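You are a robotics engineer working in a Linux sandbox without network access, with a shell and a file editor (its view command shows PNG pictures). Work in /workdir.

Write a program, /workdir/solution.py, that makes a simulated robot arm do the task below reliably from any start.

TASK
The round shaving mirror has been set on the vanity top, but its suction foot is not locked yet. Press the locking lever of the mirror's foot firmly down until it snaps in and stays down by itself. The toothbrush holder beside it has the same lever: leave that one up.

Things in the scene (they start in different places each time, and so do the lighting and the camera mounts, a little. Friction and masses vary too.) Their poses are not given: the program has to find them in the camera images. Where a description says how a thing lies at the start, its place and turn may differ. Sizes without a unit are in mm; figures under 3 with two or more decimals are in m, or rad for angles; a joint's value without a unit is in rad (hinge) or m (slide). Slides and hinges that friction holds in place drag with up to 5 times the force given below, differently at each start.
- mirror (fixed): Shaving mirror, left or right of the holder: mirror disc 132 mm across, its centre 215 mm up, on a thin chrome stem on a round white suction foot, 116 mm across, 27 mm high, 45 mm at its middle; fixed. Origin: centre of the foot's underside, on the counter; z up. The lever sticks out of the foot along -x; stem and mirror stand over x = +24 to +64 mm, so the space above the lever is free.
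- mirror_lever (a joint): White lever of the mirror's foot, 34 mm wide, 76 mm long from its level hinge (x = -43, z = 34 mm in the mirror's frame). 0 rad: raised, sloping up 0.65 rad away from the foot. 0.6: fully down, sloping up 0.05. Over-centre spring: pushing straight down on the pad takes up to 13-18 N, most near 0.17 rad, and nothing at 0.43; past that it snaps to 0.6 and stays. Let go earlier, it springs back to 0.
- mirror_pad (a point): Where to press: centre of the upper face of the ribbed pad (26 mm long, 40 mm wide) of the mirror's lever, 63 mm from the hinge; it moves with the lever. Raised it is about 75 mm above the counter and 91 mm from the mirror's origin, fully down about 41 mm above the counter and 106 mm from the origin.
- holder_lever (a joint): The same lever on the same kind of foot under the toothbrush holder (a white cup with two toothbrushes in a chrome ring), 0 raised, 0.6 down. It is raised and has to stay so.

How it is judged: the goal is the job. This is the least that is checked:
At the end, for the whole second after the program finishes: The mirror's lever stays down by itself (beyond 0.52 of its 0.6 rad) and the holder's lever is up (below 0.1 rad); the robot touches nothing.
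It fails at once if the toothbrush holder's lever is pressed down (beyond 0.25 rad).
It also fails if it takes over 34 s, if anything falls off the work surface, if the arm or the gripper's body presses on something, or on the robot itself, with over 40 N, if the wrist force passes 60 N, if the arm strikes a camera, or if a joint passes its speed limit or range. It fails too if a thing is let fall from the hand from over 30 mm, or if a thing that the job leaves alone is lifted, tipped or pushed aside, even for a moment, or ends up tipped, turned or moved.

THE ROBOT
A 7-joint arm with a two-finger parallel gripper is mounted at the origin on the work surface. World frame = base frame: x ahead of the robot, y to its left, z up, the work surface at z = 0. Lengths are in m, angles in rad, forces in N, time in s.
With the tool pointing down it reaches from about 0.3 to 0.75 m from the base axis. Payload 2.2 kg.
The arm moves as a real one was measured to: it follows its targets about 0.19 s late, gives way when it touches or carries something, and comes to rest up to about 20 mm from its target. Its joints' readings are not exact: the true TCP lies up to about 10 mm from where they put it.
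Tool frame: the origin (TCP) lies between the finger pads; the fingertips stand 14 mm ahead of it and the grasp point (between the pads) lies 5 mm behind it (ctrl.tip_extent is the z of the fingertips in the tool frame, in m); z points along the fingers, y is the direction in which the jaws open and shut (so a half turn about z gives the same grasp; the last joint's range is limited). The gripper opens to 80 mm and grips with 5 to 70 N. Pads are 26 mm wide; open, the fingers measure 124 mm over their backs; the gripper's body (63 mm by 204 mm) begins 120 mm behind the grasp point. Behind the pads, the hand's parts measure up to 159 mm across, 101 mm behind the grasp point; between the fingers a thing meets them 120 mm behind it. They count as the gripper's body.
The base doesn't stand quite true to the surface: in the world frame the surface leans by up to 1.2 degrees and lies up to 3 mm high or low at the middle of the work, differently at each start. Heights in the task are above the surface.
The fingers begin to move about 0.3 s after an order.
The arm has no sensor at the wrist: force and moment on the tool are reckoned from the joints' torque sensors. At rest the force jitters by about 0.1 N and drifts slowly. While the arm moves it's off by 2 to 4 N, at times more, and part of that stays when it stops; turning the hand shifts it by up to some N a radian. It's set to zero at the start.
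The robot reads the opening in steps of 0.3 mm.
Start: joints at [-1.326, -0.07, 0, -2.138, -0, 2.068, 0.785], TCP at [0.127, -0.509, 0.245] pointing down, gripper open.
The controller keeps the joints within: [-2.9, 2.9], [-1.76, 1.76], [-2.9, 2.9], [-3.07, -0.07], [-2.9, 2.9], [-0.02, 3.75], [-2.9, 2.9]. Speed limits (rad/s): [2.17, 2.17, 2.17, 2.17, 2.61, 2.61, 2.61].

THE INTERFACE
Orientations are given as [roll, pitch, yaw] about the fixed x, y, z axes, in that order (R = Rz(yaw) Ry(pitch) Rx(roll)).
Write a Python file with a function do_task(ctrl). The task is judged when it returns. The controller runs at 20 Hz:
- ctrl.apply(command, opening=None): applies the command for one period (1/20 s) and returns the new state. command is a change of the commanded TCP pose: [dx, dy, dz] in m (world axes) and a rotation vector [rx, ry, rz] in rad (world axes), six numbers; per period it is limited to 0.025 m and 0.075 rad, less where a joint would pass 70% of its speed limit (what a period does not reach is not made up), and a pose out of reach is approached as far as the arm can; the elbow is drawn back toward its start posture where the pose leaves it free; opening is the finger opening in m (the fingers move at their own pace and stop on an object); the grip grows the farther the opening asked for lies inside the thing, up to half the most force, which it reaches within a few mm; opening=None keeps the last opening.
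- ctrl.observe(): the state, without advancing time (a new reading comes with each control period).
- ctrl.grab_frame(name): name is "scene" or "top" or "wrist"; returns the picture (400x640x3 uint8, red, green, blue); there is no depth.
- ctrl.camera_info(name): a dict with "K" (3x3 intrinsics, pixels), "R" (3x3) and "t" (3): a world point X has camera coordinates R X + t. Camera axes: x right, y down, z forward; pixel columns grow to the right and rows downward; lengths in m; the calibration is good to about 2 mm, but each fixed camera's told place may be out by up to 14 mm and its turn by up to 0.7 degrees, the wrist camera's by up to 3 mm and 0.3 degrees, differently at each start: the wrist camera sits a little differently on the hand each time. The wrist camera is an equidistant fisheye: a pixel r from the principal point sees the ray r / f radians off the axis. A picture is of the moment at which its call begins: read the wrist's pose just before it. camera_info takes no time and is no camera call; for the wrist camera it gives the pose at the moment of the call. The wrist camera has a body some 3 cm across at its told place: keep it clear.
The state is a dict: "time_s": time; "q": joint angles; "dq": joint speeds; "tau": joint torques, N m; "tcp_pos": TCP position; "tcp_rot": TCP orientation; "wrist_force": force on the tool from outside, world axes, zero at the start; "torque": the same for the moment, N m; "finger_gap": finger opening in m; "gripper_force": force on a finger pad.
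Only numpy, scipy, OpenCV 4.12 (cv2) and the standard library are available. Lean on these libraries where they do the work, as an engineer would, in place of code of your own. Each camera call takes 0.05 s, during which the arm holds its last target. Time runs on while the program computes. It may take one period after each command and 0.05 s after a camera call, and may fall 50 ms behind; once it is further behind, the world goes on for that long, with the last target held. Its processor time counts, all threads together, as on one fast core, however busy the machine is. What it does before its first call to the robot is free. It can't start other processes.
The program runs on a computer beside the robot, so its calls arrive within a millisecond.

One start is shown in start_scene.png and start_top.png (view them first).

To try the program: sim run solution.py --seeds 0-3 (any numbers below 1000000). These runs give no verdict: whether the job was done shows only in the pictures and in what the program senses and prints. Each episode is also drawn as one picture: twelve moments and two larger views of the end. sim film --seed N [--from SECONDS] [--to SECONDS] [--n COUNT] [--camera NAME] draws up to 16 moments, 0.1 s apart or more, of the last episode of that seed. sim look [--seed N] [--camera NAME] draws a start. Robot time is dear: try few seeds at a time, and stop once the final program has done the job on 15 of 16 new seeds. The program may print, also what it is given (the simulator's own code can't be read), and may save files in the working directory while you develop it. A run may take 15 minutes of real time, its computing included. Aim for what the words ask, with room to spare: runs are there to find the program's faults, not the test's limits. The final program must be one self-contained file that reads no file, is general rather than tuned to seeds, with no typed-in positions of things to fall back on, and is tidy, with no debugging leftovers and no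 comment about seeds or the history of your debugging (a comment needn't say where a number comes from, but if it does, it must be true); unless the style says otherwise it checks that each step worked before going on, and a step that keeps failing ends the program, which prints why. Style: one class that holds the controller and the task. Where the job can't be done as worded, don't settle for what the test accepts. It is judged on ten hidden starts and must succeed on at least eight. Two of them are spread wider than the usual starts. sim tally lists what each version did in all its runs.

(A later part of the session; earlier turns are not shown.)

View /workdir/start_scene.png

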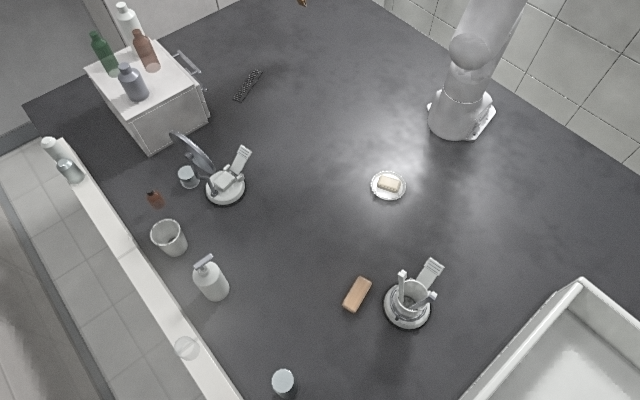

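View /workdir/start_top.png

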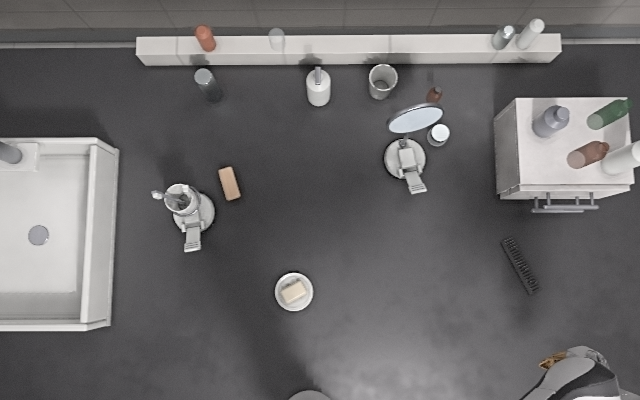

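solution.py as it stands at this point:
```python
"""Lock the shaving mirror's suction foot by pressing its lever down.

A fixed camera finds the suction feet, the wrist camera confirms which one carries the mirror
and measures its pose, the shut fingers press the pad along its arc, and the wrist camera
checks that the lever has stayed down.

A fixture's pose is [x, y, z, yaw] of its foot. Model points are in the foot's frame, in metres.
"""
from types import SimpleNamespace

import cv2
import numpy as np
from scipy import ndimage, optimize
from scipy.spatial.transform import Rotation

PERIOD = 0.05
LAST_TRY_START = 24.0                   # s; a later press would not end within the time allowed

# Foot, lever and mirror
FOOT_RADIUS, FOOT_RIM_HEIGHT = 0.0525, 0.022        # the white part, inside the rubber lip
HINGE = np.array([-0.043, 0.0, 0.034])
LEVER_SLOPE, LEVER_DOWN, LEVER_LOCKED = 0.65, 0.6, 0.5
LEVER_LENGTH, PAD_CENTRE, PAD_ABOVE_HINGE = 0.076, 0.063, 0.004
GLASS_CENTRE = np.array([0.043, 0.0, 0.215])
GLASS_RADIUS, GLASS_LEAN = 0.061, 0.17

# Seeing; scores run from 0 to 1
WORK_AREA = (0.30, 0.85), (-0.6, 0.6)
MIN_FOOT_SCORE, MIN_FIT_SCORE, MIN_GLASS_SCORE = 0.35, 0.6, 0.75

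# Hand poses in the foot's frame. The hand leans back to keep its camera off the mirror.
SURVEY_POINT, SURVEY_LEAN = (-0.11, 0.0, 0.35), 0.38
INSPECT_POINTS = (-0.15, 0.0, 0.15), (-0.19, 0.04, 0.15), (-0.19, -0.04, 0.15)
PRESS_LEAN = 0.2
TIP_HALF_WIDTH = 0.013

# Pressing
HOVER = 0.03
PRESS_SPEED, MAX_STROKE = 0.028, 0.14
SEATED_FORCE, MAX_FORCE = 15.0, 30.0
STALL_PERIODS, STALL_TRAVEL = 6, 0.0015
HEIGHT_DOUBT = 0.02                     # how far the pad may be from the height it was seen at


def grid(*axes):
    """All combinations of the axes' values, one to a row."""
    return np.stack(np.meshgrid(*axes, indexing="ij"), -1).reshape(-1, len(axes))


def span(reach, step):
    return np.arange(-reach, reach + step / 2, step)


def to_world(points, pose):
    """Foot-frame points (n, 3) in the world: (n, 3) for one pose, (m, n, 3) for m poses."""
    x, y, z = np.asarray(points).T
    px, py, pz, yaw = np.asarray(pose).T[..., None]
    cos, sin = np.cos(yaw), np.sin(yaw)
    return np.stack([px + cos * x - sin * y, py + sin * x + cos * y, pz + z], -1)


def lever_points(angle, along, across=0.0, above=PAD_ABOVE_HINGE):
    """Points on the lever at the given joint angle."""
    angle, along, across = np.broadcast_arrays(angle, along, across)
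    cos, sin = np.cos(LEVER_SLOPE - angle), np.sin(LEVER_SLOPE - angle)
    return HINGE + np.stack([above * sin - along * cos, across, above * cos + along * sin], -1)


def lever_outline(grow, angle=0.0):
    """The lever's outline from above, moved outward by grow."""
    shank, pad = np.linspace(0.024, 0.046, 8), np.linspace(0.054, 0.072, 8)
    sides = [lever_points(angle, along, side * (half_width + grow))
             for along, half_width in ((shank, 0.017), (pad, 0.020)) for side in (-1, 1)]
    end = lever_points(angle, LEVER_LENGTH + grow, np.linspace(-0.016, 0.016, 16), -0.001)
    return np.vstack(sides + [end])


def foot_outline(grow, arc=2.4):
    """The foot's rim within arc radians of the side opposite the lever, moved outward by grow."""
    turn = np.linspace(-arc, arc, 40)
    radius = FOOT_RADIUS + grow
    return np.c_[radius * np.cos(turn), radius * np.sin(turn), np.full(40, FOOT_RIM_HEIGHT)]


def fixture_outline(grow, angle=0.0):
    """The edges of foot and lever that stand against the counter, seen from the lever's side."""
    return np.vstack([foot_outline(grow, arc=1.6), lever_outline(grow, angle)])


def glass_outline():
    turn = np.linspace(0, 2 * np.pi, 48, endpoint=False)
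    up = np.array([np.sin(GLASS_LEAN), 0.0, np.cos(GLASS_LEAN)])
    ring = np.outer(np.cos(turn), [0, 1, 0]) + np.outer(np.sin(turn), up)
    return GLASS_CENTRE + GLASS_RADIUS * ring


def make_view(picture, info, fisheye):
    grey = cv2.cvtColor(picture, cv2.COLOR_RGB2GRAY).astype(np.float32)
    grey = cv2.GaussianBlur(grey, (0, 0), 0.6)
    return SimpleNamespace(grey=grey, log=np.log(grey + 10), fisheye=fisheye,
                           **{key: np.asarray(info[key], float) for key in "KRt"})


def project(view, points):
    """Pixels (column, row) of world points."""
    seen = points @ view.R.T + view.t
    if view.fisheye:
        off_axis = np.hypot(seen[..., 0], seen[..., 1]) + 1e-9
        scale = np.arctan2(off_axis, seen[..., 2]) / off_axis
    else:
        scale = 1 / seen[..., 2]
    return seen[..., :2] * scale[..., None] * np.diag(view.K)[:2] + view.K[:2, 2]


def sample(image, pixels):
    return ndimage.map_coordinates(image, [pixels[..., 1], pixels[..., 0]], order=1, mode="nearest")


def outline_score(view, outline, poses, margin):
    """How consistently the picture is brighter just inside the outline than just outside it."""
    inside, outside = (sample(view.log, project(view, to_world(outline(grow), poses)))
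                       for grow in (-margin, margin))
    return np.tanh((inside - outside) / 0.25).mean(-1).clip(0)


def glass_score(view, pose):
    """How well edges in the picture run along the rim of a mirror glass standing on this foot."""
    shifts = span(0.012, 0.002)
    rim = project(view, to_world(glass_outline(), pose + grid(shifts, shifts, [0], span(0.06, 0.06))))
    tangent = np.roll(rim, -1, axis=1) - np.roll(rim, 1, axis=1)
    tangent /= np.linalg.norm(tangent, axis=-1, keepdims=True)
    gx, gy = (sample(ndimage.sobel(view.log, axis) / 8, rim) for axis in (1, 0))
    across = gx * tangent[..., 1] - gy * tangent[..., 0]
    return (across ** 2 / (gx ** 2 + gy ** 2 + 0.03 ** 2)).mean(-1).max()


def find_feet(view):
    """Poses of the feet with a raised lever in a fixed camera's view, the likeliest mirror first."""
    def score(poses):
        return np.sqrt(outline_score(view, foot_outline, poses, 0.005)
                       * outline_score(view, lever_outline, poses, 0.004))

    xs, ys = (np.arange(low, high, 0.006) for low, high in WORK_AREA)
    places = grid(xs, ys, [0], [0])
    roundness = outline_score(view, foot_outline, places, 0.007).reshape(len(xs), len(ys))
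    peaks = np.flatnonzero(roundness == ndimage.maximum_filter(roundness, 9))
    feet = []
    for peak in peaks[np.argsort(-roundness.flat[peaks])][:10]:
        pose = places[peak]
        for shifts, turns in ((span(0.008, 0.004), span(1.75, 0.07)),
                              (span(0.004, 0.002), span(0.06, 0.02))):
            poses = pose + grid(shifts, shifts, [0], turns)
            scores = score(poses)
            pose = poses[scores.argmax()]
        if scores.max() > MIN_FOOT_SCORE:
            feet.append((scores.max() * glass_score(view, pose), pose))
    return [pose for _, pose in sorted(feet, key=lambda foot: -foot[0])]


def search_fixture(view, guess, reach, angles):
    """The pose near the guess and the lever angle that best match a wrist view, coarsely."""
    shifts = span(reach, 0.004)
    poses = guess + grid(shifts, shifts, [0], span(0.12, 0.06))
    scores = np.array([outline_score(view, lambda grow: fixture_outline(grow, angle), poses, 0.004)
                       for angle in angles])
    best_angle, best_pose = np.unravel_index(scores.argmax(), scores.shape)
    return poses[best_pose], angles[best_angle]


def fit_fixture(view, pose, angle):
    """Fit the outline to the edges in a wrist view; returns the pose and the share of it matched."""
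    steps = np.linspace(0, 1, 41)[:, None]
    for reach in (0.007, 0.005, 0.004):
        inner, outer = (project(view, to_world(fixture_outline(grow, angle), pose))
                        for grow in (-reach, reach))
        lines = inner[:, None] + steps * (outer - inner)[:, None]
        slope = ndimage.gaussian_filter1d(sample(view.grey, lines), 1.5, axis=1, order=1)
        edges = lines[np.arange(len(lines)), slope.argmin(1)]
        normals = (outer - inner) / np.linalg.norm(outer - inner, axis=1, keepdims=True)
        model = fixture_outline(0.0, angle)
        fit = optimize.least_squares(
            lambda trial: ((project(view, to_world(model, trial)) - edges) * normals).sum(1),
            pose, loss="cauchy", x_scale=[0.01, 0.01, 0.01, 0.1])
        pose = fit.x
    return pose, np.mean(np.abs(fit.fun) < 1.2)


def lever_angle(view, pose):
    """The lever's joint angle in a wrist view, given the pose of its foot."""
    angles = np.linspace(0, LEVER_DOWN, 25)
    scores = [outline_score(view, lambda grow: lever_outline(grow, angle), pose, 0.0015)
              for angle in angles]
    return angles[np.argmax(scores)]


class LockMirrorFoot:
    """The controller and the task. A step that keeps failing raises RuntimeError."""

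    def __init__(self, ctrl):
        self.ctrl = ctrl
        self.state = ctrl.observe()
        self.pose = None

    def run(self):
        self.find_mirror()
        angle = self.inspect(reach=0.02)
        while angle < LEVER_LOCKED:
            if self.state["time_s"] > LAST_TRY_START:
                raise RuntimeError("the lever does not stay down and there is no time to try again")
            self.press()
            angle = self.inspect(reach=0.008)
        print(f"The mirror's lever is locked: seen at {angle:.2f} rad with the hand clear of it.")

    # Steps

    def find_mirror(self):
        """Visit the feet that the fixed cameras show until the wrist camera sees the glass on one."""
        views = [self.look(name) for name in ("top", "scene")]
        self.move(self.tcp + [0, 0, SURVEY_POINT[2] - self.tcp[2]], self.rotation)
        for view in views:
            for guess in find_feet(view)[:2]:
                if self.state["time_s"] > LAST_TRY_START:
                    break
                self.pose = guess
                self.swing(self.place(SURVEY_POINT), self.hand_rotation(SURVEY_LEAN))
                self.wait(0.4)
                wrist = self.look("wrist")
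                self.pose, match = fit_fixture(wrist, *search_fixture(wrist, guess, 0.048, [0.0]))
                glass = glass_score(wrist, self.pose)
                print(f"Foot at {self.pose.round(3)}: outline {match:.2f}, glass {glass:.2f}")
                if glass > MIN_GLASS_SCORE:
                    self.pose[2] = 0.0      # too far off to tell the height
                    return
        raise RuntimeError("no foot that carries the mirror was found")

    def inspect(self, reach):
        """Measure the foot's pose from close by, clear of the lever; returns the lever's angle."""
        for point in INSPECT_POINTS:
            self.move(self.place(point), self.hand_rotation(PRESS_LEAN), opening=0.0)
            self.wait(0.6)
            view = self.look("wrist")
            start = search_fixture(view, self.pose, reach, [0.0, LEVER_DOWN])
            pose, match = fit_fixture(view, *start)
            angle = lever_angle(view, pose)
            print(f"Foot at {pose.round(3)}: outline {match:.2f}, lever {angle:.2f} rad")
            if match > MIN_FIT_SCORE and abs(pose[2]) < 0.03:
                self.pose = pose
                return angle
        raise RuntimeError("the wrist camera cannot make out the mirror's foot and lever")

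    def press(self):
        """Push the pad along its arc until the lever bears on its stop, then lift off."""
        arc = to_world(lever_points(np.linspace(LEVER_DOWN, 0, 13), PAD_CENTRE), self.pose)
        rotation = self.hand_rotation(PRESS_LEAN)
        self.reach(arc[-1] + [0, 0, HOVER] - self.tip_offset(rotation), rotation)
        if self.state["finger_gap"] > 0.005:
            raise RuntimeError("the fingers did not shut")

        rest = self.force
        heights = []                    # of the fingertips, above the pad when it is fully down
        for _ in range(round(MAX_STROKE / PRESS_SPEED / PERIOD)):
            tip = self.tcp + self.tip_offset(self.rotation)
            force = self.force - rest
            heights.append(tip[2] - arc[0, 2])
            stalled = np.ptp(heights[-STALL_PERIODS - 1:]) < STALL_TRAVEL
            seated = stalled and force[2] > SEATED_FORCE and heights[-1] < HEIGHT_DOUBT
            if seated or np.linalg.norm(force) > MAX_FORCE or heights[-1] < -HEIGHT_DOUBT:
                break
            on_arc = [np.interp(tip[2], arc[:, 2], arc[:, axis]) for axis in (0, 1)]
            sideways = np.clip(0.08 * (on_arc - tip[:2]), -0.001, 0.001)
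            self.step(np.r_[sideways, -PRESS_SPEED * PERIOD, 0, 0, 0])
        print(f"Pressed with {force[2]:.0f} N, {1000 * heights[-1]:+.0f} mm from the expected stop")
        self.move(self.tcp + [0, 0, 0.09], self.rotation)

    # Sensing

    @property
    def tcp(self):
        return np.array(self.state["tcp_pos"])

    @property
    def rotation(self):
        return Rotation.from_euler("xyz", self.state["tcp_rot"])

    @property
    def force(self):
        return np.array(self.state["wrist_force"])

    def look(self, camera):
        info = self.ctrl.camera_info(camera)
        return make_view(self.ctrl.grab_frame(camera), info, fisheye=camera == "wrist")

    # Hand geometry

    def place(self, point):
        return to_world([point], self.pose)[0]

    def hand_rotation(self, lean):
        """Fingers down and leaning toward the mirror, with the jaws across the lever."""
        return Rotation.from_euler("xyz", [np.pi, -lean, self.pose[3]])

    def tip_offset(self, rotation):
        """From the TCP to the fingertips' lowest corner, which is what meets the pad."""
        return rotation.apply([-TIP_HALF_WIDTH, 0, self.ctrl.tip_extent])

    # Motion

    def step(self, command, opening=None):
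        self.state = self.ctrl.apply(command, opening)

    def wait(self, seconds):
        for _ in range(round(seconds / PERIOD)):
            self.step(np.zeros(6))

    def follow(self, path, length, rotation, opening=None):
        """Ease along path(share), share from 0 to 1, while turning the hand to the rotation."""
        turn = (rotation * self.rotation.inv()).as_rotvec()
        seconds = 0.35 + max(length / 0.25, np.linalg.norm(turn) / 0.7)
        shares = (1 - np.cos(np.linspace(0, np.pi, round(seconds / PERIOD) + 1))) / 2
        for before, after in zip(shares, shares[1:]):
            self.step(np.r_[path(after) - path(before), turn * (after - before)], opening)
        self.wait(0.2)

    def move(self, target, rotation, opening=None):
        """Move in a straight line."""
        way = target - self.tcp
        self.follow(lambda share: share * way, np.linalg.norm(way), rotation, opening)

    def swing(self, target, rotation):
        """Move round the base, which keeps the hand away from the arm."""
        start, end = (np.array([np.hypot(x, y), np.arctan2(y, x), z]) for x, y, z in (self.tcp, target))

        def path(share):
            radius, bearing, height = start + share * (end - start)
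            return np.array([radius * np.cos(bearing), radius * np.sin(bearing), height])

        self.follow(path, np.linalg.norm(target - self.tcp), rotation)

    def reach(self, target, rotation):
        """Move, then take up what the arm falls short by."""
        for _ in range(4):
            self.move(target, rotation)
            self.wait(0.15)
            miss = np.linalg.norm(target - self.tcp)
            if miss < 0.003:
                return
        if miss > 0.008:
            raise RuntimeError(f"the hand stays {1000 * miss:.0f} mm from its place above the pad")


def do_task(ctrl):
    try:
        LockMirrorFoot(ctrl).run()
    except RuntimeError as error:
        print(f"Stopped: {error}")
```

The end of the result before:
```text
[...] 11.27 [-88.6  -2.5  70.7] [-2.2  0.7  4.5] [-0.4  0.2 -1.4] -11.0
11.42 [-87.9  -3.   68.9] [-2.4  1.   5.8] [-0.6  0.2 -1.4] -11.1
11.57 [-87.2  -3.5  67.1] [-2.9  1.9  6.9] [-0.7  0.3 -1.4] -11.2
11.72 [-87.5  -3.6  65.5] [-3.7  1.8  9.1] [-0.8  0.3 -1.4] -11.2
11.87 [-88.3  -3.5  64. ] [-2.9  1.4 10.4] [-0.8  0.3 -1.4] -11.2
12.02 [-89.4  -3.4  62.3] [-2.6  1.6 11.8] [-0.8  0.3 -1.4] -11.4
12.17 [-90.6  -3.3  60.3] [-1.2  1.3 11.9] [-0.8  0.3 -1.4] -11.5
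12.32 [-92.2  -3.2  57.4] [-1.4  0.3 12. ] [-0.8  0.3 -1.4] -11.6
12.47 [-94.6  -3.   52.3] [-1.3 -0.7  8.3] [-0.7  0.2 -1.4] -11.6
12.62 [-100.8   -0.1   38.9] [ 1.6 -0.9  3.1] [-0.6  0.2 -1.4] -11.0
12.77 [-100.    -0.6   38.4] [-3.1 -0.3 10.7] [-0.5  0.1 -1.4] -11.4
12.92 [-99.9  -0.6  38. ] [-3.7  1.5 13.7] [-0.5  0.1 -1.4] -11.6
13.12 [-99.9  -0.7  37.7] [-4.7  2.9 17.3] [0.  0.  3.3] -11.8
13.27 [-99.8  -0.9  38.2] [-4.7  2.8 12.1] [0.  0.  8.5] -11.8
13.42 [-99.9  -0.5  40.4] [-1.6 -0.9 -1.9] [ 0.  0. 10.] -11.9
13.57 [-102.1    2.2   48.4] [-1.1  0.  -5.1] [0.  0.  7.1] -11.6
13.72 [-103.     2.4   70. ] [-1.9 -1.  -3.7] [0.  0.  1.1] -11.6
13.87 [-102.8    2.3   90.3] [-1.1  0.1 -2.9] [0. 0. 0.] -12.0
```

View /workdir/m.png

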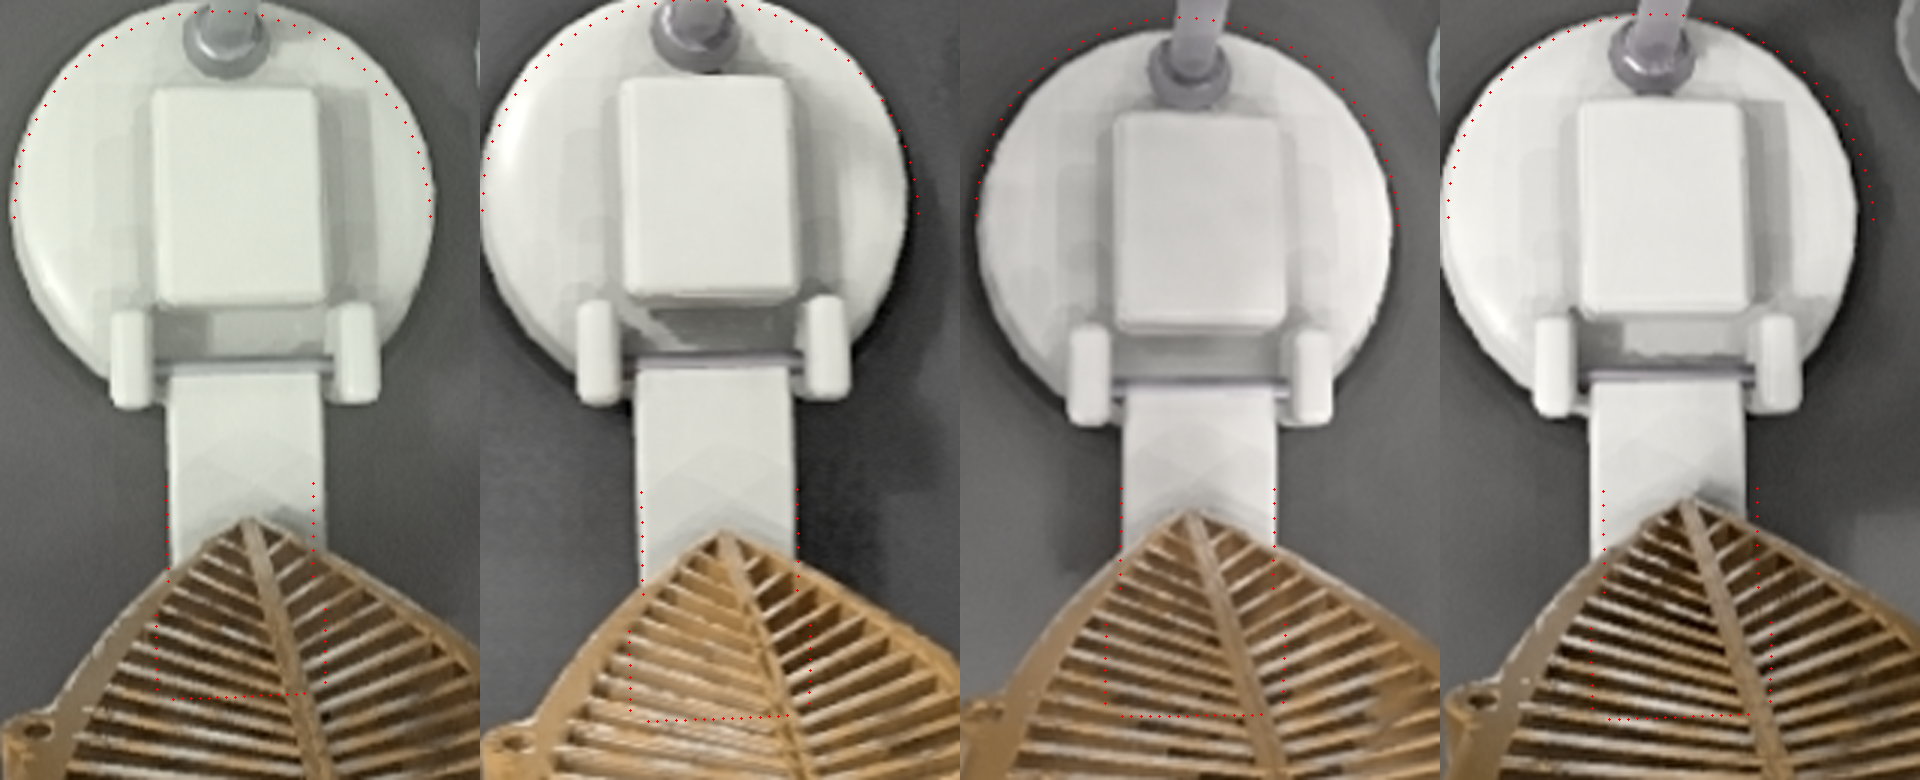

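```bash
cd /workdir; python3 - <<'E'
s=open('solution.py').read()
def rep(a,b):
    global s
    assert a in s,a
    s=s.replace(a,b)
rep("LAST_TRY_START = 24.0 ","LAST_TRY_START = 23.0 ")
rep("""LEVER_SLOPE, LEVER_DOWN, LEVER_LOCKED = 0.65, 0.6, 0.5
LEVER_LENGTH, PAD_CENTRE, PAD_ABOVE_HINGE = 0.076, 0.063, 0.004""","""LEVER_SLOPE, LEVER_DOWN, LEVER_OVER_CENTRE = 0.65, 0.6, 0.43
LEVER_LENGTH, PAD_ABOVE_HINGE = 0.076, 0.004""")
rep("angle < LEVER_LOCKED","angle <= LEVER_OVER_CENTRE")
rep("HOVER = 0.03\n","AIM = 0.068                             # from the hinge; under load the fingers slip toward it\nHOVER = 0.03\n")
rep("13), PAD_CENTRE)","13), AIM)")
rep("MIN_FOOT_SCORE, MIN_FIT_SCORE, MIN_GLASS_SCORE = 0.35, 0.6, 0.75","MIN_CANDIDATE_SCORE, MIN_FIT_SCORE, MIN_GLASS_SCORE = 0.28, 0.7, 0.7")
rep('''"""Poses of the feet with a raised lever in a fixed camera's view, the likeliest mirror first."""''','''"""(Likeness to the mirror, pose) of the feet with a raised lever in a fixed camera's view."""''')
rep("""        if scores.max() > MIN_FOOT_SCORE:
            feet.append((scores.max() * glass_score(view, pose), pose))
    return [pose for _, pose in sorted(feet, key=lambda foot: -foot[0])]
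""","""        likeness = scores.max() * glass_score(view, pose)
        if likeness > MIN_CANDIDATE_SCORE:
            feet.append((likeness, pose))
    return feet
""")
a=s.index("        views = [self.look");b=s.index('        raise RuntimeError("no foot')
s=s[:a]+'''        feet = find_feet(self.look("top")) + find_feet(self.look("scene"))
        self.move(np.r_[self.tcp[:2], SURVEY_POINT[2]], self.rotation)
        for _, guess in sorted(feet, key=lambda foot: -foot[0]):
            if self.state["time_s"] > LAST_TRY_START:
                break
            self.pose = guess
            self.swing(self.place(SURVEY_POINT), self.hand_rotation(SURVEY_LEAN))
            self.wait(0.4)
            view = self.look("wrist")
            self.pose, match = fit_fixture(view, *search_fixture(view, guess, 0.048, [0.0]))
            glass = glass_score(view, self.pose)
            print(f"Foot at {self.pose.round(3)}: outline {match:.2f}, glass {glass:.2f}")
            if glass > MIN_GLASS_SCORE:
                self.pose[2] = 0.0      # too far off to tell the height
                return
'''+s[b:]
rep("self.inspect(reach=0.02)","self.inspect()");rep("self.inspect(reach=0.008)","self.inspect()");rep("def inspect(self, reach)","def inspect(self)")
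rep("self.pose, reach, [0.0, LEVER_DOWN]","self.pose, 0.02, [0.0, LEVER_DOWN]")
open('solution.py','w').write(s)
E
cat > f1.txt <<'E'

_ff=find_feet;_n=[0]
def find_feet(v):
    f=sorted(_ff(v),key=lambda a:-a[0]);_n[0]+=1;print([(round(s,2),p.round(2)) for s,p in f])
    if _n[0]==1: f[1]=(2,f[1][1])
    return f
E
cat > f2.txt <<'E'

_p=LockMirrorFoot.press;_n=[0]
INSPECT_POINTS=INSPECT_POINTS[1:]
def press(self):
    global MAX_FORCE
    _n[0]+=1;MAX_FORCE=6 if _n[0]==1 else 30;_p(self)
LockMirrorFoot.press=press
E
cat solution.py f1.txt wrap.txt > dev1.py; cat solution.py f2.txt wrap.txt > dev2.py; sim run dev1.py --seeds 5; sim run dev2.py --seeds 11
```

```text
seed 5: ran (22.18 s, 1.23 s of it while the program computed)
  peaks (forces smoothed over 0.04 s; joint_speed as a share of its limit): {'wrist_N': 20.56, 'joint_speed': 0.32}
  printed:
    [(np.float64(0.87), array([ 0.54, -0.13,  0.  , -0.14])), (np.float64(0.42), array([ 0.58,  0.39,  0.  , -0.42]))]
    [(np.float64(0.77), array([ 0.55, -0.14,  0.  , -0.09])), (np.float64(0.37), array([ 0.58,  0.38,  0.  , -0.44]))]
    Foot at [ 0.597  0.387  0.017 -0.408]: outline 0.84, glass 0.19
    Foot at [ 0.549 -0.148  0.001 -0.13 ]: outline 0.98, glass 0.94
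    Foot at [ 0.548 -0.138 -0.001 -0.118]: outline 0.98, lever 0.00 rad
    Pressed with 16 N, -2 mm from the expected stop
    Foot at [ 0.549 -0.138 -0.002 -0.117]: outline 0.98, lever 0.57 rad
    The mirror's lever is locked: seen at 0.57 rad with the hand clear of it.
    1ee163
seed 5 drawn, picture: /workdir/pics/film_25_5.png
1 run
seed 11: ran (24.87 s, 1.02 s of it while the program computed)
  peaks (forces smoothed over 0.04 s; joint_speed as a share of its limit): {'wrist_N': 18.07, 'joint_speed': 0.27}
  printed:
    Foot at [ 0.616  0.254  0.005 -0.82 ]: outline 0.98, glass 0.80
    Foot at [ 0.617  0.261  0.002 -0.812]: outline 0.94, lever 0.00 rad
    Pressed with 6 N, +31 mm from the expected stop
    Foot at [ 0.616  0.261  0.003 -0.812]: outline 0.90, lever 0.00 rad
    Pressed with 16 N, -7 mm from the expected stop
    Foot at [ 0.617  0.259  0.001 -0.814]: outline 0.93, lever 0.60 rad
    The mirror's lever is locked: seen at 0.60 rad with the hand clear of it.
    23b0cf
seed 11 drawn, picture: /workdir/pics/film_26_11.png
1 run
```

```bash
cd /workdir; sed -i 's/= 0.28, 0.7, 0.7/= 0.28, 0.7, 0.55/' solution.py; sim run solution.py --seeds 100-107
```

View /workdir/pics/film_25_5.png

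```text
seed 100: ran (17.52 s, 0.97 s of it while the program computed)
  peaks (forces smoothed over 0.04 s; joint_speed as a share of its limit): {'wrist_N': 19.08, 'joint_speed': 0.25}
  printed:
    Foot at [ 0.505  0.331  0.002 -0.274]: outline 1.00, glass 0.88
    Foot at [ 0.501  0.339  0.002 -0.267]: outline 0.98, lever 0.00 rad
    Pressed with 16 N, -1 mm from the expected stop
    Foot at [ 0.502  0.339  0.001 -0.264]: outline 0.95, lever 0.57 rad
    The mirror's lever is locked: seen at 0.57 rad with the hand clear of it.
seed 101: ran (16.77 s, 1.12 s of it while the program computed)
  peaks (forces smoothed over 0.04 s; joint_speed as a share of its limit): {'wrist_N': 18.81, 'joint_speed': 0.22}
  printed:
    Foot at [ 0.654 -0.135 -0.001  0.513]: outline 0.99, glass 0.92
    Foot at [ 0.654 -0.125  0.     0.523]: outline 0.98, lever 0.00 rad
    Pressed with 15 N, +0 mm from the expected stop
    Foot at [ 0.654 -0.124  0.     0.542]: outline 0.98, lever 0.57 rad
    The mirror's lever is locked: seen at 0.57 rad with the hand clear of it.
seed 102: ran (18.12 s, 1.27 s of it while the program computed)
  peaks (forces smoothed over 0.04 s; joint_speed as a share of its limit): {'wrist_N': 20.07, 'joint_speed': 0.23}
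  printed:
    Foot at [ 0.58   0.331  0.008 -0.172]: outline 0.99, glass 0.77
    Foot at [ 0.576  0.338  0.004 -0.166]: outline 0.94, lever 0.00 rad
    Pressed with 16 N, -1 mm from the expected stop
    Foot at [ 0.577  0.339  0.003 -0.168]: outline 0.95, lever 0.57 rad
    The mirror's lever is locked: seen at 0.57 rad with the hand clear of it.
seed 103: ran (16.24 s, 0.94 s of it while the program computed)
  peaks (forces smoothed over 0.04 s; joint_speed as a share of its limit): {'wrist_N': 19.07, 'joint_speed': 0.21}
  printed:
    Foot at [ 0.6   -0.192 -0.003  0.241]: outline 0.98, glass 0.90
    Foot at [ 0.601 -0.183 -0.003  0.243]: outline 0.94, lever 0.00 rad
    Pressed with 15 N, +1 mm from the expected stop
    Foot at [ 0.601 -0.182 -0.004  0.254]: outline 0.97, lever 0.57 rad
    The mirror's lever is locked: seen at 0.57 rad with the hand clear of it.
seed 104: ran (17.74 s, 0.94 s of it while the program computed)
  peaks (forces smoothed over 0.04 s; joint_speed as a share of its limit): {'wrist_N': 19.12, 'joint_speed': 0.23}
  printed:
    Foot at [ 0.626  0.28   0.007 -0.401]: outline 0.99, glass 0.85
    Foot at [ 0.623  0.287  0.005 -0.388]: outline 0.89, lever 0.00 rad
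    Pressed with 16 N, -2 mm from the expected stop
    Foot at [ 0.624  0.287  0.005 -0.393]: outline 0.97, lever 0.57 rad
    The mirror's lever is locked: seen at 0.57 rad with the hand clear of it.
seed 105: ran (17.85 s, 0.8 s of it while the program computed)
  peaks (forces smoothed over 0.04 s; joint_speed as a share of its limit): {'wrist_N': 20.2, 'joint_speed': 0.25}
  printed:
    Foot at [0.542 0.248 0.007 0.065]: outline 0.98, glass 0.81
    Foot at [0.537 0.257 0.005 0.07 ]: outline 0.94, lever 0.00 rad
    Pressed with 18 N, -2 mm from the expected stop
    Foot at [0.538 0.258 0.005 0.076]: outline 1.00, lever 0.55 rad
    The mirror's lever is locked: seen at 0.55 rad with the hand clear of it.
seed 106: ran (16.48 s, 0.73 s of it while the program computed)
  peaks (forces smoothed over 0.04 s; joint_speed as a share of its limit): {'wrist_N': 18.51, 'joint_speed': 0.22}
  printed:
    Foot at [ 0.634 -0.259  0.003 -0.169]: outline 0.99, glass 0.91
    Foot at [ 0.636 -0.25   0.003 -0.162]: outline 0.94, lever 0.00 rad
    Pressed with 16 N, -5 mm from the expected stop
    Foot at [ 0.638 -0.25   0.001 -0.16 ]: outline 0.98, lever 0.60 rad
    The mirror's lever is locked: seen at 0.60 rad with the hand clear of it.
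seed 107: ran (17.36 s, 1.21 s of it while the program computed)
  peaks (forces smoothed over 0.04 s; joint_speed as a share of its limit): {'wrist_N': 21.1, 'joint_speed': 0.27}
  printed:
    Foot at [0.556 0.25  0.002 0.355]: outline 0.98, glass 0.91
    Foot at [ 0.552  0.26  -0.001  0.371]: outline 0.97, lever 0.00 rad
    Pressed with 20 N, -1 mm from the expected stop
    Foot at [ 0.554  0.26  -0.002  0.375]: outline 0.99, lever 0.57 rad
    The mirror's lever is locked: seen at 0.57 rad with the hand clear of it.
seed 100 drawn, picture: /workdir/pics/film_34_100.png
seed 101 drawn, picture: /workdir/pics/film_34_101.png
seed 102 drawn, picture: /workdir/pics/film_34_102.png
seed 103 drawn, picture: /workdir/pics/film_34_103.png
seed 104 drawn, picture: /workdir/pics/film_34_104.png
seed 105 drawn, picture: /workdir/pics/film_34_105.png
seed 106 drawn, picture: /workdir/pics/film_34_106.png
seed 107 drawn, picture: /workdir/pics/film_34_107.png
8 run
```

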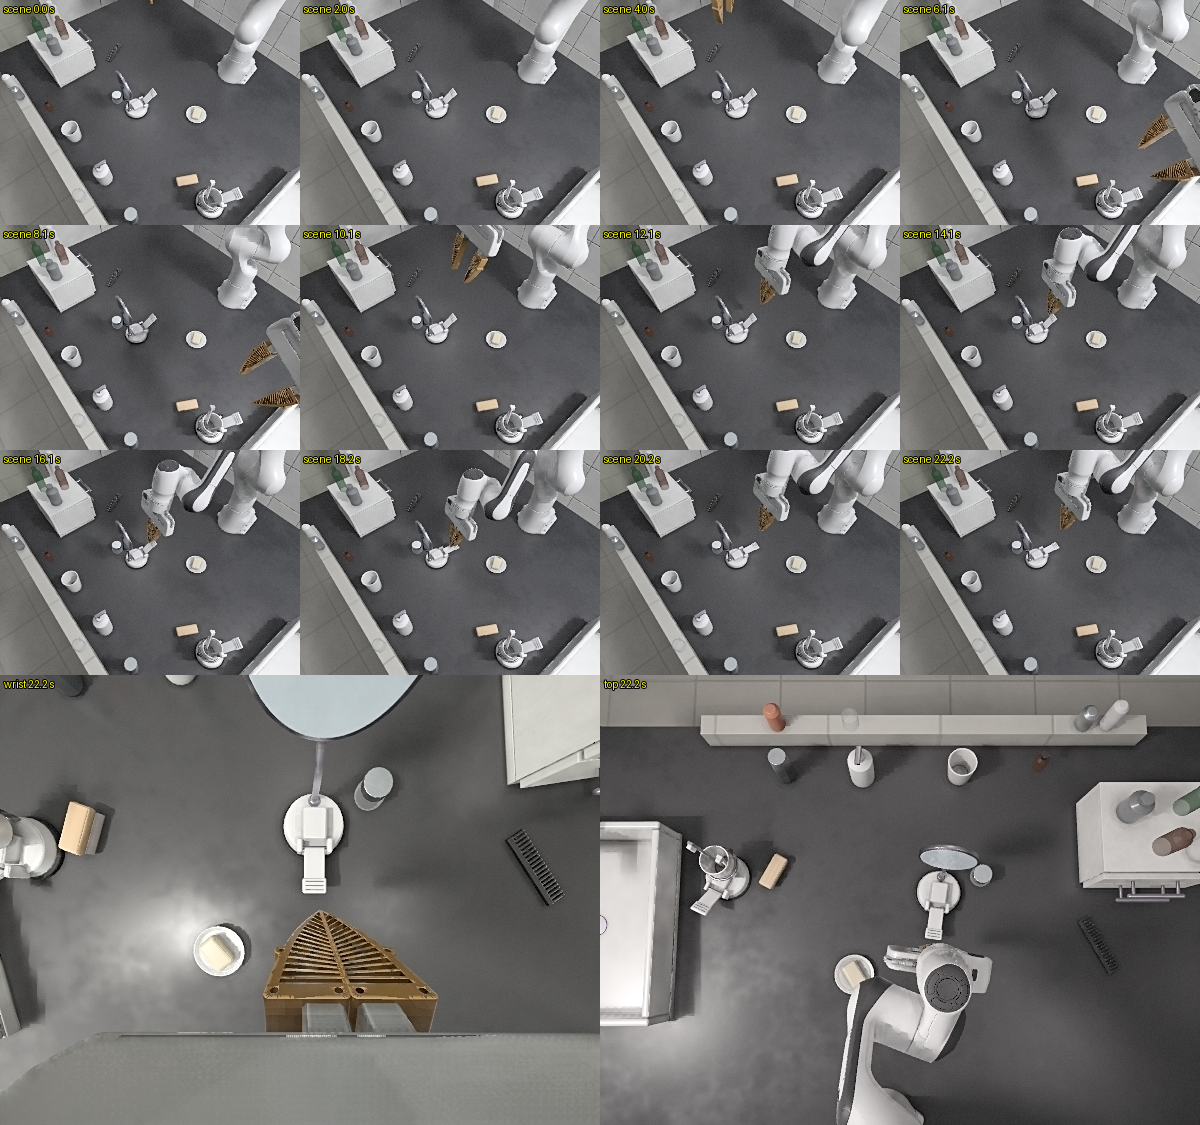

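```bash
cd /workdir; sim run solution.py --seeds 108-115 | grep -v drawn; python3 - <<'E'
import cv2,glob,numpy as np
T=[]
for s in range(100,116):
    im=cv2.imread(glob.glob(f'pics/film_*_{s}.png')[0])
    w=im[675:1125,210:430];t=cv2.resize(im[720:1020,640:1160],(390,225));a=im[0:225,0:300];b=im[450:675,900:1200]
    c=np.hstack([w[:225],w[225:]*0])[:,:220];c=w[30:255]
    x=np.hstack([c,a,b]);cv2.putText(x,str(s),(3,20),0,.6,(0,255,255),2);T.append(x)
cv2.imwrite('m.png',np.vstack([np.hstack(T[i:i+2]) for i in range(0,16,2)]))
E
sim tally
```

View /workdir/m.png

```text
seed 108: ran (17.71 s, 1.16 s of it while the program computed)
  peaks (forces smoothed over 0.04 s; joint_speed as a share of its limit): {'wrist_N': 18.28, 'joint_speed': 0.21}
  printed:
    Foot at [ 0.666  0.168  0.011 -0.528]: outline 0.98, glass 0.73
    Foot at [ 0.663  0.175  0.01  -0.524]: outline 0.94, lever 0.00 rad
    Pressed with 16 N, -3 mm from the expected stop
    Foot at [ 0.665  0.174  0.008 -0.532]: outline 0.98, lever 0.57 rad
    The mirror's lever is locked: seen at 0.57 rad with the hand clear of it.
seed 109: ran (16.47 s, 1.32 s of it while the program computed)
  peaks (forces smoothed over 0.04 s; joint_speed as a share of its limit): {'wrist_N': 19.15, 'joint_speed': 0.22}
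  printed:
    Foot at [ 0.568 -0.237  0.007  0.072]: outline 0.98, glass 0.92
    Foot at [ 0.57  -0.227  0.008  0.083]: outline 0.98, lever 0.00 rad
    Pressed with 17 N, -2 mm from the expected stop
    Foot at [ 0.571 -0.227  0.007  0.104]: outline 0.97, lever 0.55 rad
    The mirror's lever is locked: seen at 0.55 rad with the hand clear of it.
seed 110: ran (16.45 s, 0.9 s of it while the program computed)
  peaks (forces smoothed over 0.04 s; joint_speed as a share of its limit): {'wrist_N': 18.09, 'joint_speed': 0.26}
  printed:
    Foot at [ 0.543 -0.175 -0.     0.361]: outline 0.97, glass 0.94
    Foot at [ 0.544 -0.165  0.001  0.374]: outline 0.92, lever 0.00 rad
    Pressed with 15 N, -3 mm from the expected stop
    Foot at [ 0.545 -0.165 -0.     0.384]: outline 0.98, lever 0.57 rad
    The mirror's lever is locked: seen at 0.57 rad with the hand clear of it.
seed 111: ran (17.9 s, 1.6 s of it while the program computed)
  peaks (forces smoothed over 0.04 s; joint_speed as a share of its limit): {'wrist_N': 18.47, 'joint_speed': 0.24}
  printed:
    Foot at [0.624 0.231 0.005 0.229]: outline 0.99, glass 0.88
    Foot at [0.62  0.241 0.004 0.248]: outline 0.94, lever 0.00 rad
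    Pressed with 16 N, -3 mm from the expected stop
    Foot at [0.622 0.242 0.002 0.256]: outline 1.00, lever 0.60 rad
    The mirror's lever is locked: seen at 0.60 rad with the hand clear of it.
seed 112: ran (17.94 s, 1.04 s of it while the program computed)
  peaks (forces smoothed over 0.04 s; joint_speed as a share of its limit): {'wrist_N': 19.85, 'joint_speed': 0.23}
  printed:
    Foot at [ 0.569  0.288  0.007 -0.372]: outline 0.98, glass 0.78
    Foot at [ 0.565  0.293  0.002 -0.367]: outline 0.92, lever 0.00 rad
    Pressed with 16 N, -8 mm from the expected stop
    Foot at [ 0.566  0.293 -0.    -0.368]: outline 0.95, lever 0.55 rad
    The mirror's lever is locked: seen at 0.55 rad with the hand clear of it.
seed 113: ran (17.35 s, 1.15 s of it while the program computed)
  peaks (forces smoothed over 0.04 s; joint_speed as a share of its limit): {'wrist_N': 21.71, 'joint_speed': 0.29}
  printed:
    Foot at [0.475 0.242 0.012 0.012]: outline 0.99, glass 0.90
    Foot at [0.47  0.252 0.009 0.029]: outline 0.94, lever 0.00 rad
    Pressed with 20 N, -5 mm from the expected stop
    Foot at [0.472 0.253 0.009 0.031]: outline 0.97, lever 0.60 rad
    The mirror's lever is locked: seen at 0.60 rad with the hand clear of it.
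seed 114: ran (15.83 s, 0.73 s of it while the program computed)
  peaks (forces smoothed over 0.04 s; joint_speed as a share of its limit): {'wrist_N': 19.61, 'joint_speed': 0.21}
  printed:
    Foot at [ 0.605 -0.224 -0.002  0.117]: outline 0.99, glass 0.93
    Foot at [ 0.606 -0.214  0.001  0.128]: outline 0.98, lever 0.00 rad
    Pressed with 17 N, +0 mm from the expected stop
    Foot at [ 0.607 -0.214 -0.001  0.144]: outline 0.98, lever 0.57 rad
    The mirror's lever is locked: seen at 0.57 rad with the hand clear of it.
seed 115: ran (15.68 s, 0.83 s of it while the program computed)
  peaks (forces smoothed over 0.04 s; joint_speed as a share of its limit): {'wrist_N': 20.71, 'joint_speed': 0.3}
  printed:
    Foot at [ 0.559 -0.266 -0.011  0.707]: outline 0.99, glass 0.90
    Foot at [ 0.56  -0.259 -0.009  0.713]: outline 0.98, lever 0.00 rad
    Pressed with 15 N, +10 mm from the expected stop
    Foot at [ 0.559 -0.259 -0.007  0.719]: outline 0.98, lever 0.52 rad
    The mirror's lever is locked: seen at 0.52 rad with the hand clear of it.
8 run
version 1, grab.py: 2 runs, on seeds 1-2; peak wrist force 0 N, highest fall 0 mm, largest shift of a thing to be left alone 0 mm
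version 2, grab.py: 12 runs, on seeds 3-14; peak wrist force 0 N, highest fall 0 mm, largest shift of a thing to be left alone 0 mm
version 3, ex.py: 2 runs, on seeds 1-2; peak wrist force 2 N, highest fall 0 mm, largest shift of a thing to be left alone 0 mm
version 4, dev.py: 2 runs, on seeds 1-2; peak wrist force 1 N, highest fall 0 mm, largest shift of a thing to be left alone 0 mm
version 5, dev.py: 2 runs, on seeds 1-2; peak wrist force 34 N, highest fall 0 mm, largest shift of a thing to be left alone 0 mm
version 6, dev.py: 4 runs, on seeds 1,3-5; peak wrist force 23 N, highest fall 0 mm, largest shift of a thing to be left alone 0 mm
version 7, dev1.py: 1 runs, on seeds 5; peak wrist force 21 N, highest fall 0 mm, largest shift of a thing to be left alone 0 mm
version 8, dev2.py: 1 runs, on seeds 11; peak wrist force 18 N, highest fall 0 mm, largest shift of a thing to be left alone 0 mm
version 9, solution.py as it stands: 16 runs, on seeds 100-115; peak wrist force 22 N, highest fall 0 mm, largest shift of a thing to be left alone 0 mm
```

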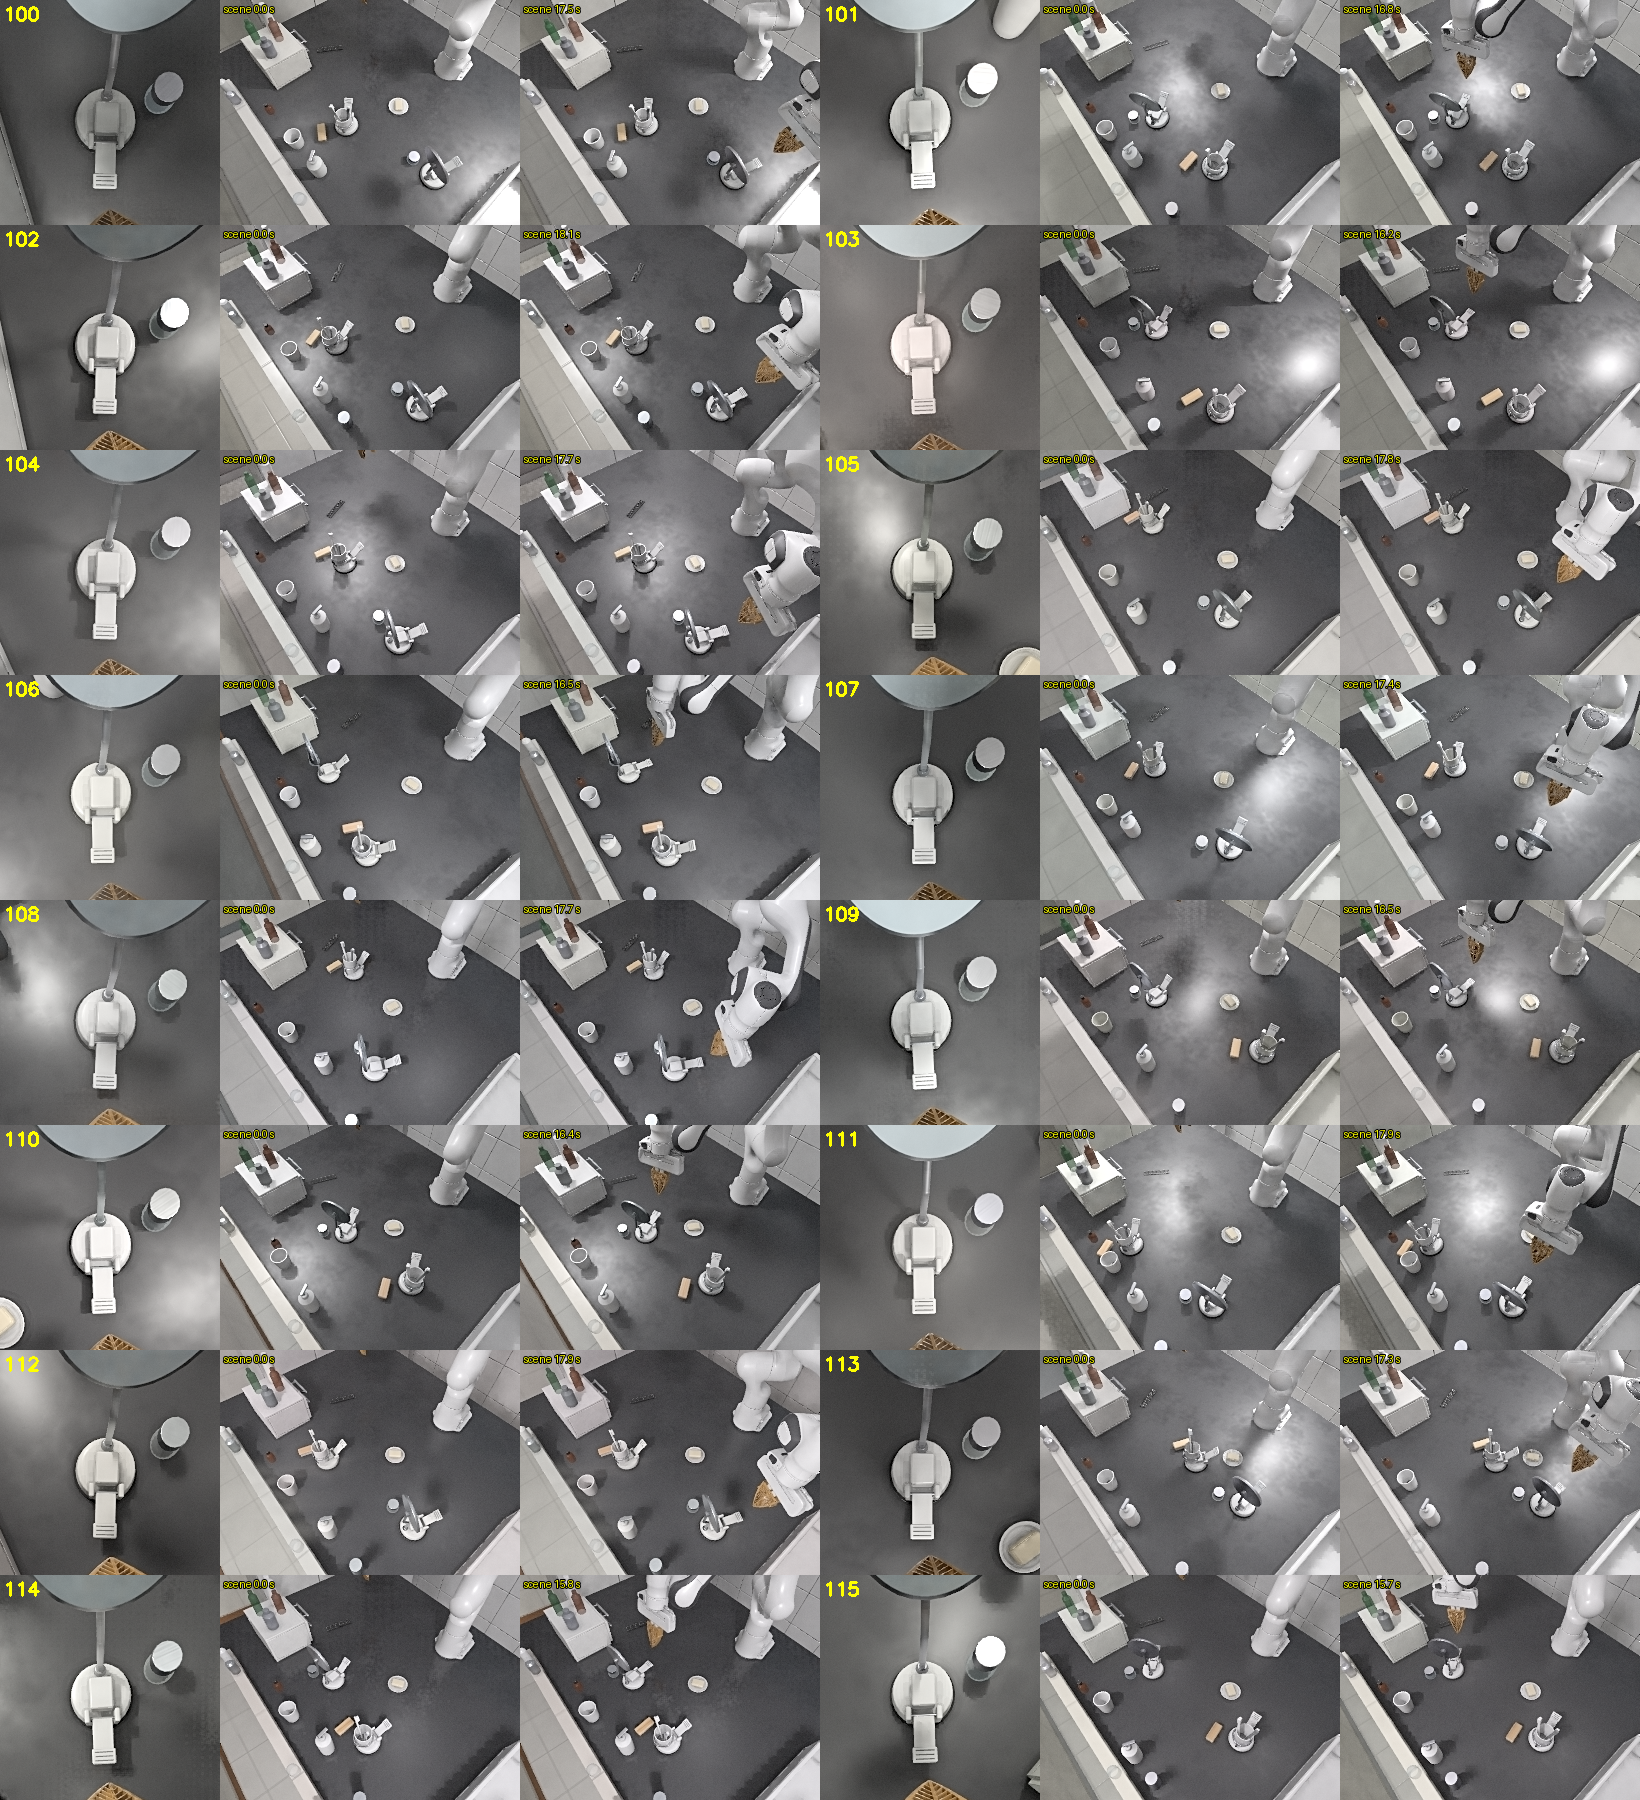

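```bash
cd /workdir; rm -rf data __pycache__ dev*.py t[0-9].py tr.py ov.py vis.py ex.py grab.py f[12].txt wrap*.txt m.png; ls; sed -n '1,45p;195,290p' solution.py
```

```text
pics
solution.py
start_scene.png
start_top.png
"""Lock the shaving mirror's suction foot by pressing its lever down.

A fixed camera finds the suction feet, the wrist camera confirms which one carries the mirror
and measures its pose, the shut fingers press the pad along its arc, and the wrist camera
checks that the lever has stayed down.

A fixture's pose is [x, y, z, yaw] of its foot. Model points are in the foot's frame, in metres.
"""
from types import SimpleNamespace

import cv2
import numpy as np
from scipy import ndimage, optimize
from scipy.spatial.transform import Rotation

PERIOD = 0.05
LAST_TRY_START = 23.0                   # s; a later press would not end within the time allowed

# Foot, lever and mirror
FOOT_RADIUS, FOOT_RIM_HEIGHT = 0.0525, 0.022        # the white part, inside the rubber lip
HINGE = np.array([-0.043, 0.0, 0.034])
LEVER_SLOPE, LEVER_DOWN, LEVER_OVER_CENTRE = 0.65, 0.6, 0.43
LEVER_LENGTH, PAD_ABOVE_HINGE = 0.076, 0.004
GLASS_CENTRE = np.array([0.043, 0.0, 0.215])
GLASS_RADIUS, GLASS_LEAN = 0.061, 0.17

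# Seeing; scores run from 0 to 1
WORK_AREA = (0.30, 0.85), (-0.6, 0.6)
MIN_CANDIDATE_SCORE, MIN_FIT_SCORE, MIN_GLASS_SCORE = 0.28, 0.7, 0.55

# Hand poses in the foot's frame. The hand leans back to keep its camera off the mirror.
SURVEY_POINT, SURVEY_LEAN = (-0.11, 0.0, 0.35), 0.38
INSPECT_POINTS = (-0.15, 0.0, 0.15), (-0.19, 0.04, 0.15), (-0.19, -0.04, 0.15)
PRESS_LEAN = 0.2
TIP_HALF_WIDTH = 0.013

# Pressing
AIM = 0.068                             # from the hinge; under load the fingers slip toward it
HOVER = 0.03
PRESS_SPEED, MAX_STROKE = 0.028, 0.14
SEATED_FORCE, MAX_FORCE = 15.0, 30.0
STALL_PERIODS, STALL_TRAVEL = 6, 0.0015
HEIGHT_DOUBT = 0.02                     # how far the pad may be from the height it was seen at


    return angles[np.argmax(scores)]


class LockMirrorFoot:
    """The controller and the task. A step that keeps failing raises RuntimeError."""

    def __init__(self, ctrl):
        self.ctrl = ctrl
        self.state = ctrl.observe()
        self.pose = None

    def run(self):
        self.find_mirror()
        angle = self.inspect()
        while angle <= LEVER_OVER_CENTRE:
            if self.state["time_s"] > LAST_TRY_START:
                raise RuntimeError("the lever does not stay down and there is no time to try again")
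            self.press()
            angle = self.inspect()
        print(f"The mirror's lever is locked: seen at {angle:.2f} rad with the hand clear of it.")

    # Steps

    def find_mirror(self):
        """Visit the feet that the fixed cameras show until the wrist camera sees the glass on one."""
        feet = find_feet(self.look("top")) + find_feet(self.look("scene"))
        self.move(np.r_[self.tcp[:2], SURVEY_POINT[2]], self.rotation)
        for _, guess in sorted(feet, key=lambda foot: -foot[0]):
            if self.state["time_s"] > LAST_TRY_START:
                break
            self.pose = guess
            self.swing(self.place(SURVEY_POINT), self.hand_rotation(SURVEY_LEAN))
            self.wait(0.4)
            view = self.look("wrist")
            self.pose, match = fit_fixture(view, *search_fixture(view, guess, 0.048, [0.0]))
            glass = glass_score(view, self.pose)
            print(f"Foot at {self.pose.round(3)}: outline {match:.2f}, glass {glass:.2f}")
            if glass > MIN_GLASS_SCORE:
                self.pose[2] = 0.0      # too far off to tell the height
                return
        raise RuntimeError("no foot that carries the mirror was found")

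    def inspect(self):
        """Measure the foot's pose from close by, clear of the lever; returns the lever's angle."""
        for point in INSPECT_POINTS:
            self.move(self.place(point), self.hand_rotation(PRESS_LEAN), opening=0.0)
            self.wait(0.6)
            view = self.look("wrist")
            start = search_fixture(view, self.pose, 0.02, [0.0, LEVER_DOWN])
            pose, match = fit_fixture(view, *start)
            angle = lever_angle(view, pose)
            print(f"Foot at {pose.round(3)}: outline {match:.2f}, lever {angle:.2f} rad")
            if match > MIN_FIT_SCORE and abs(pose[2]) < 0.03:
                self.pose = pose
                return angle
        raise RuntimeError("the wrist camera cannot make out the mirror's foot and lever")

    def press(self):
        """Push the pad along its arc until the lever bears on its stop, then lift off."""
        arc = to_world(lever_points(np.linspace(LEVER_DOWN, 0, 13), AIM), self.pose)
        rotation = self.hand_rotation(PRESS_LEAN)
        self.reach(arc[-1] + [0, 0, HOVER] - self.tip_offset(rotation), rotation)
        if self.state["finger_gap"] > 0.005:
            raise RuntimeError("the fingers did not shut")

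        rest = self.force
        heights = []                    # of the fingertips, above the pad when it is fully down
        for _ in range(round(MAX_STROKE / PRESS_SPEED / PERIOD)):
            tip = self.tcp + self.tip_offset(self.rotation)
            force = self.force - rest
            heights.append(tip[2] - arc[0, 2])
            stalled = np.ptp(heights[-STALL_PERIODS - 1:]) < STALL_TRAVEL
            seated = stalled and force[2] > SEATED_FORCE and heights[-1] < HEIGHT_DOUBT
            if seated or np.linalg.norm(force) > MAX_FORCE or heights[-1] < -HEIGHT_DOUBT:
                break
            on_arc = [np.interp(tip[2], arc[:, 2], arc[:, axis]) for axis in (0, 1)]
            sideways = np.clip(0.08 * (on_arc - tip[:2]), -0.001, 0.001)
            self.step(np.r_[sideways, -PRESS_SPEED * PERIOD, 0, 0, 0])
        print(f"Pressed with {force[2]:.0f} N, {1000 * heights[-1]:+.0f} mm from the expected stop")
        self.move(self.tcp + [0, 0, 0.09], self.rotation)

    # Sensing

    @property
    def tcp(self):
        return np.array(self.state["tcp_pos"])

    @property
    def rotation(self):
        return Rotation.from_euler("xyz", self.state["tcp_rot"])

    @property
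    def force(self):
        return np.array(self.state["wrist_force"])

    def look(self, camera):
```

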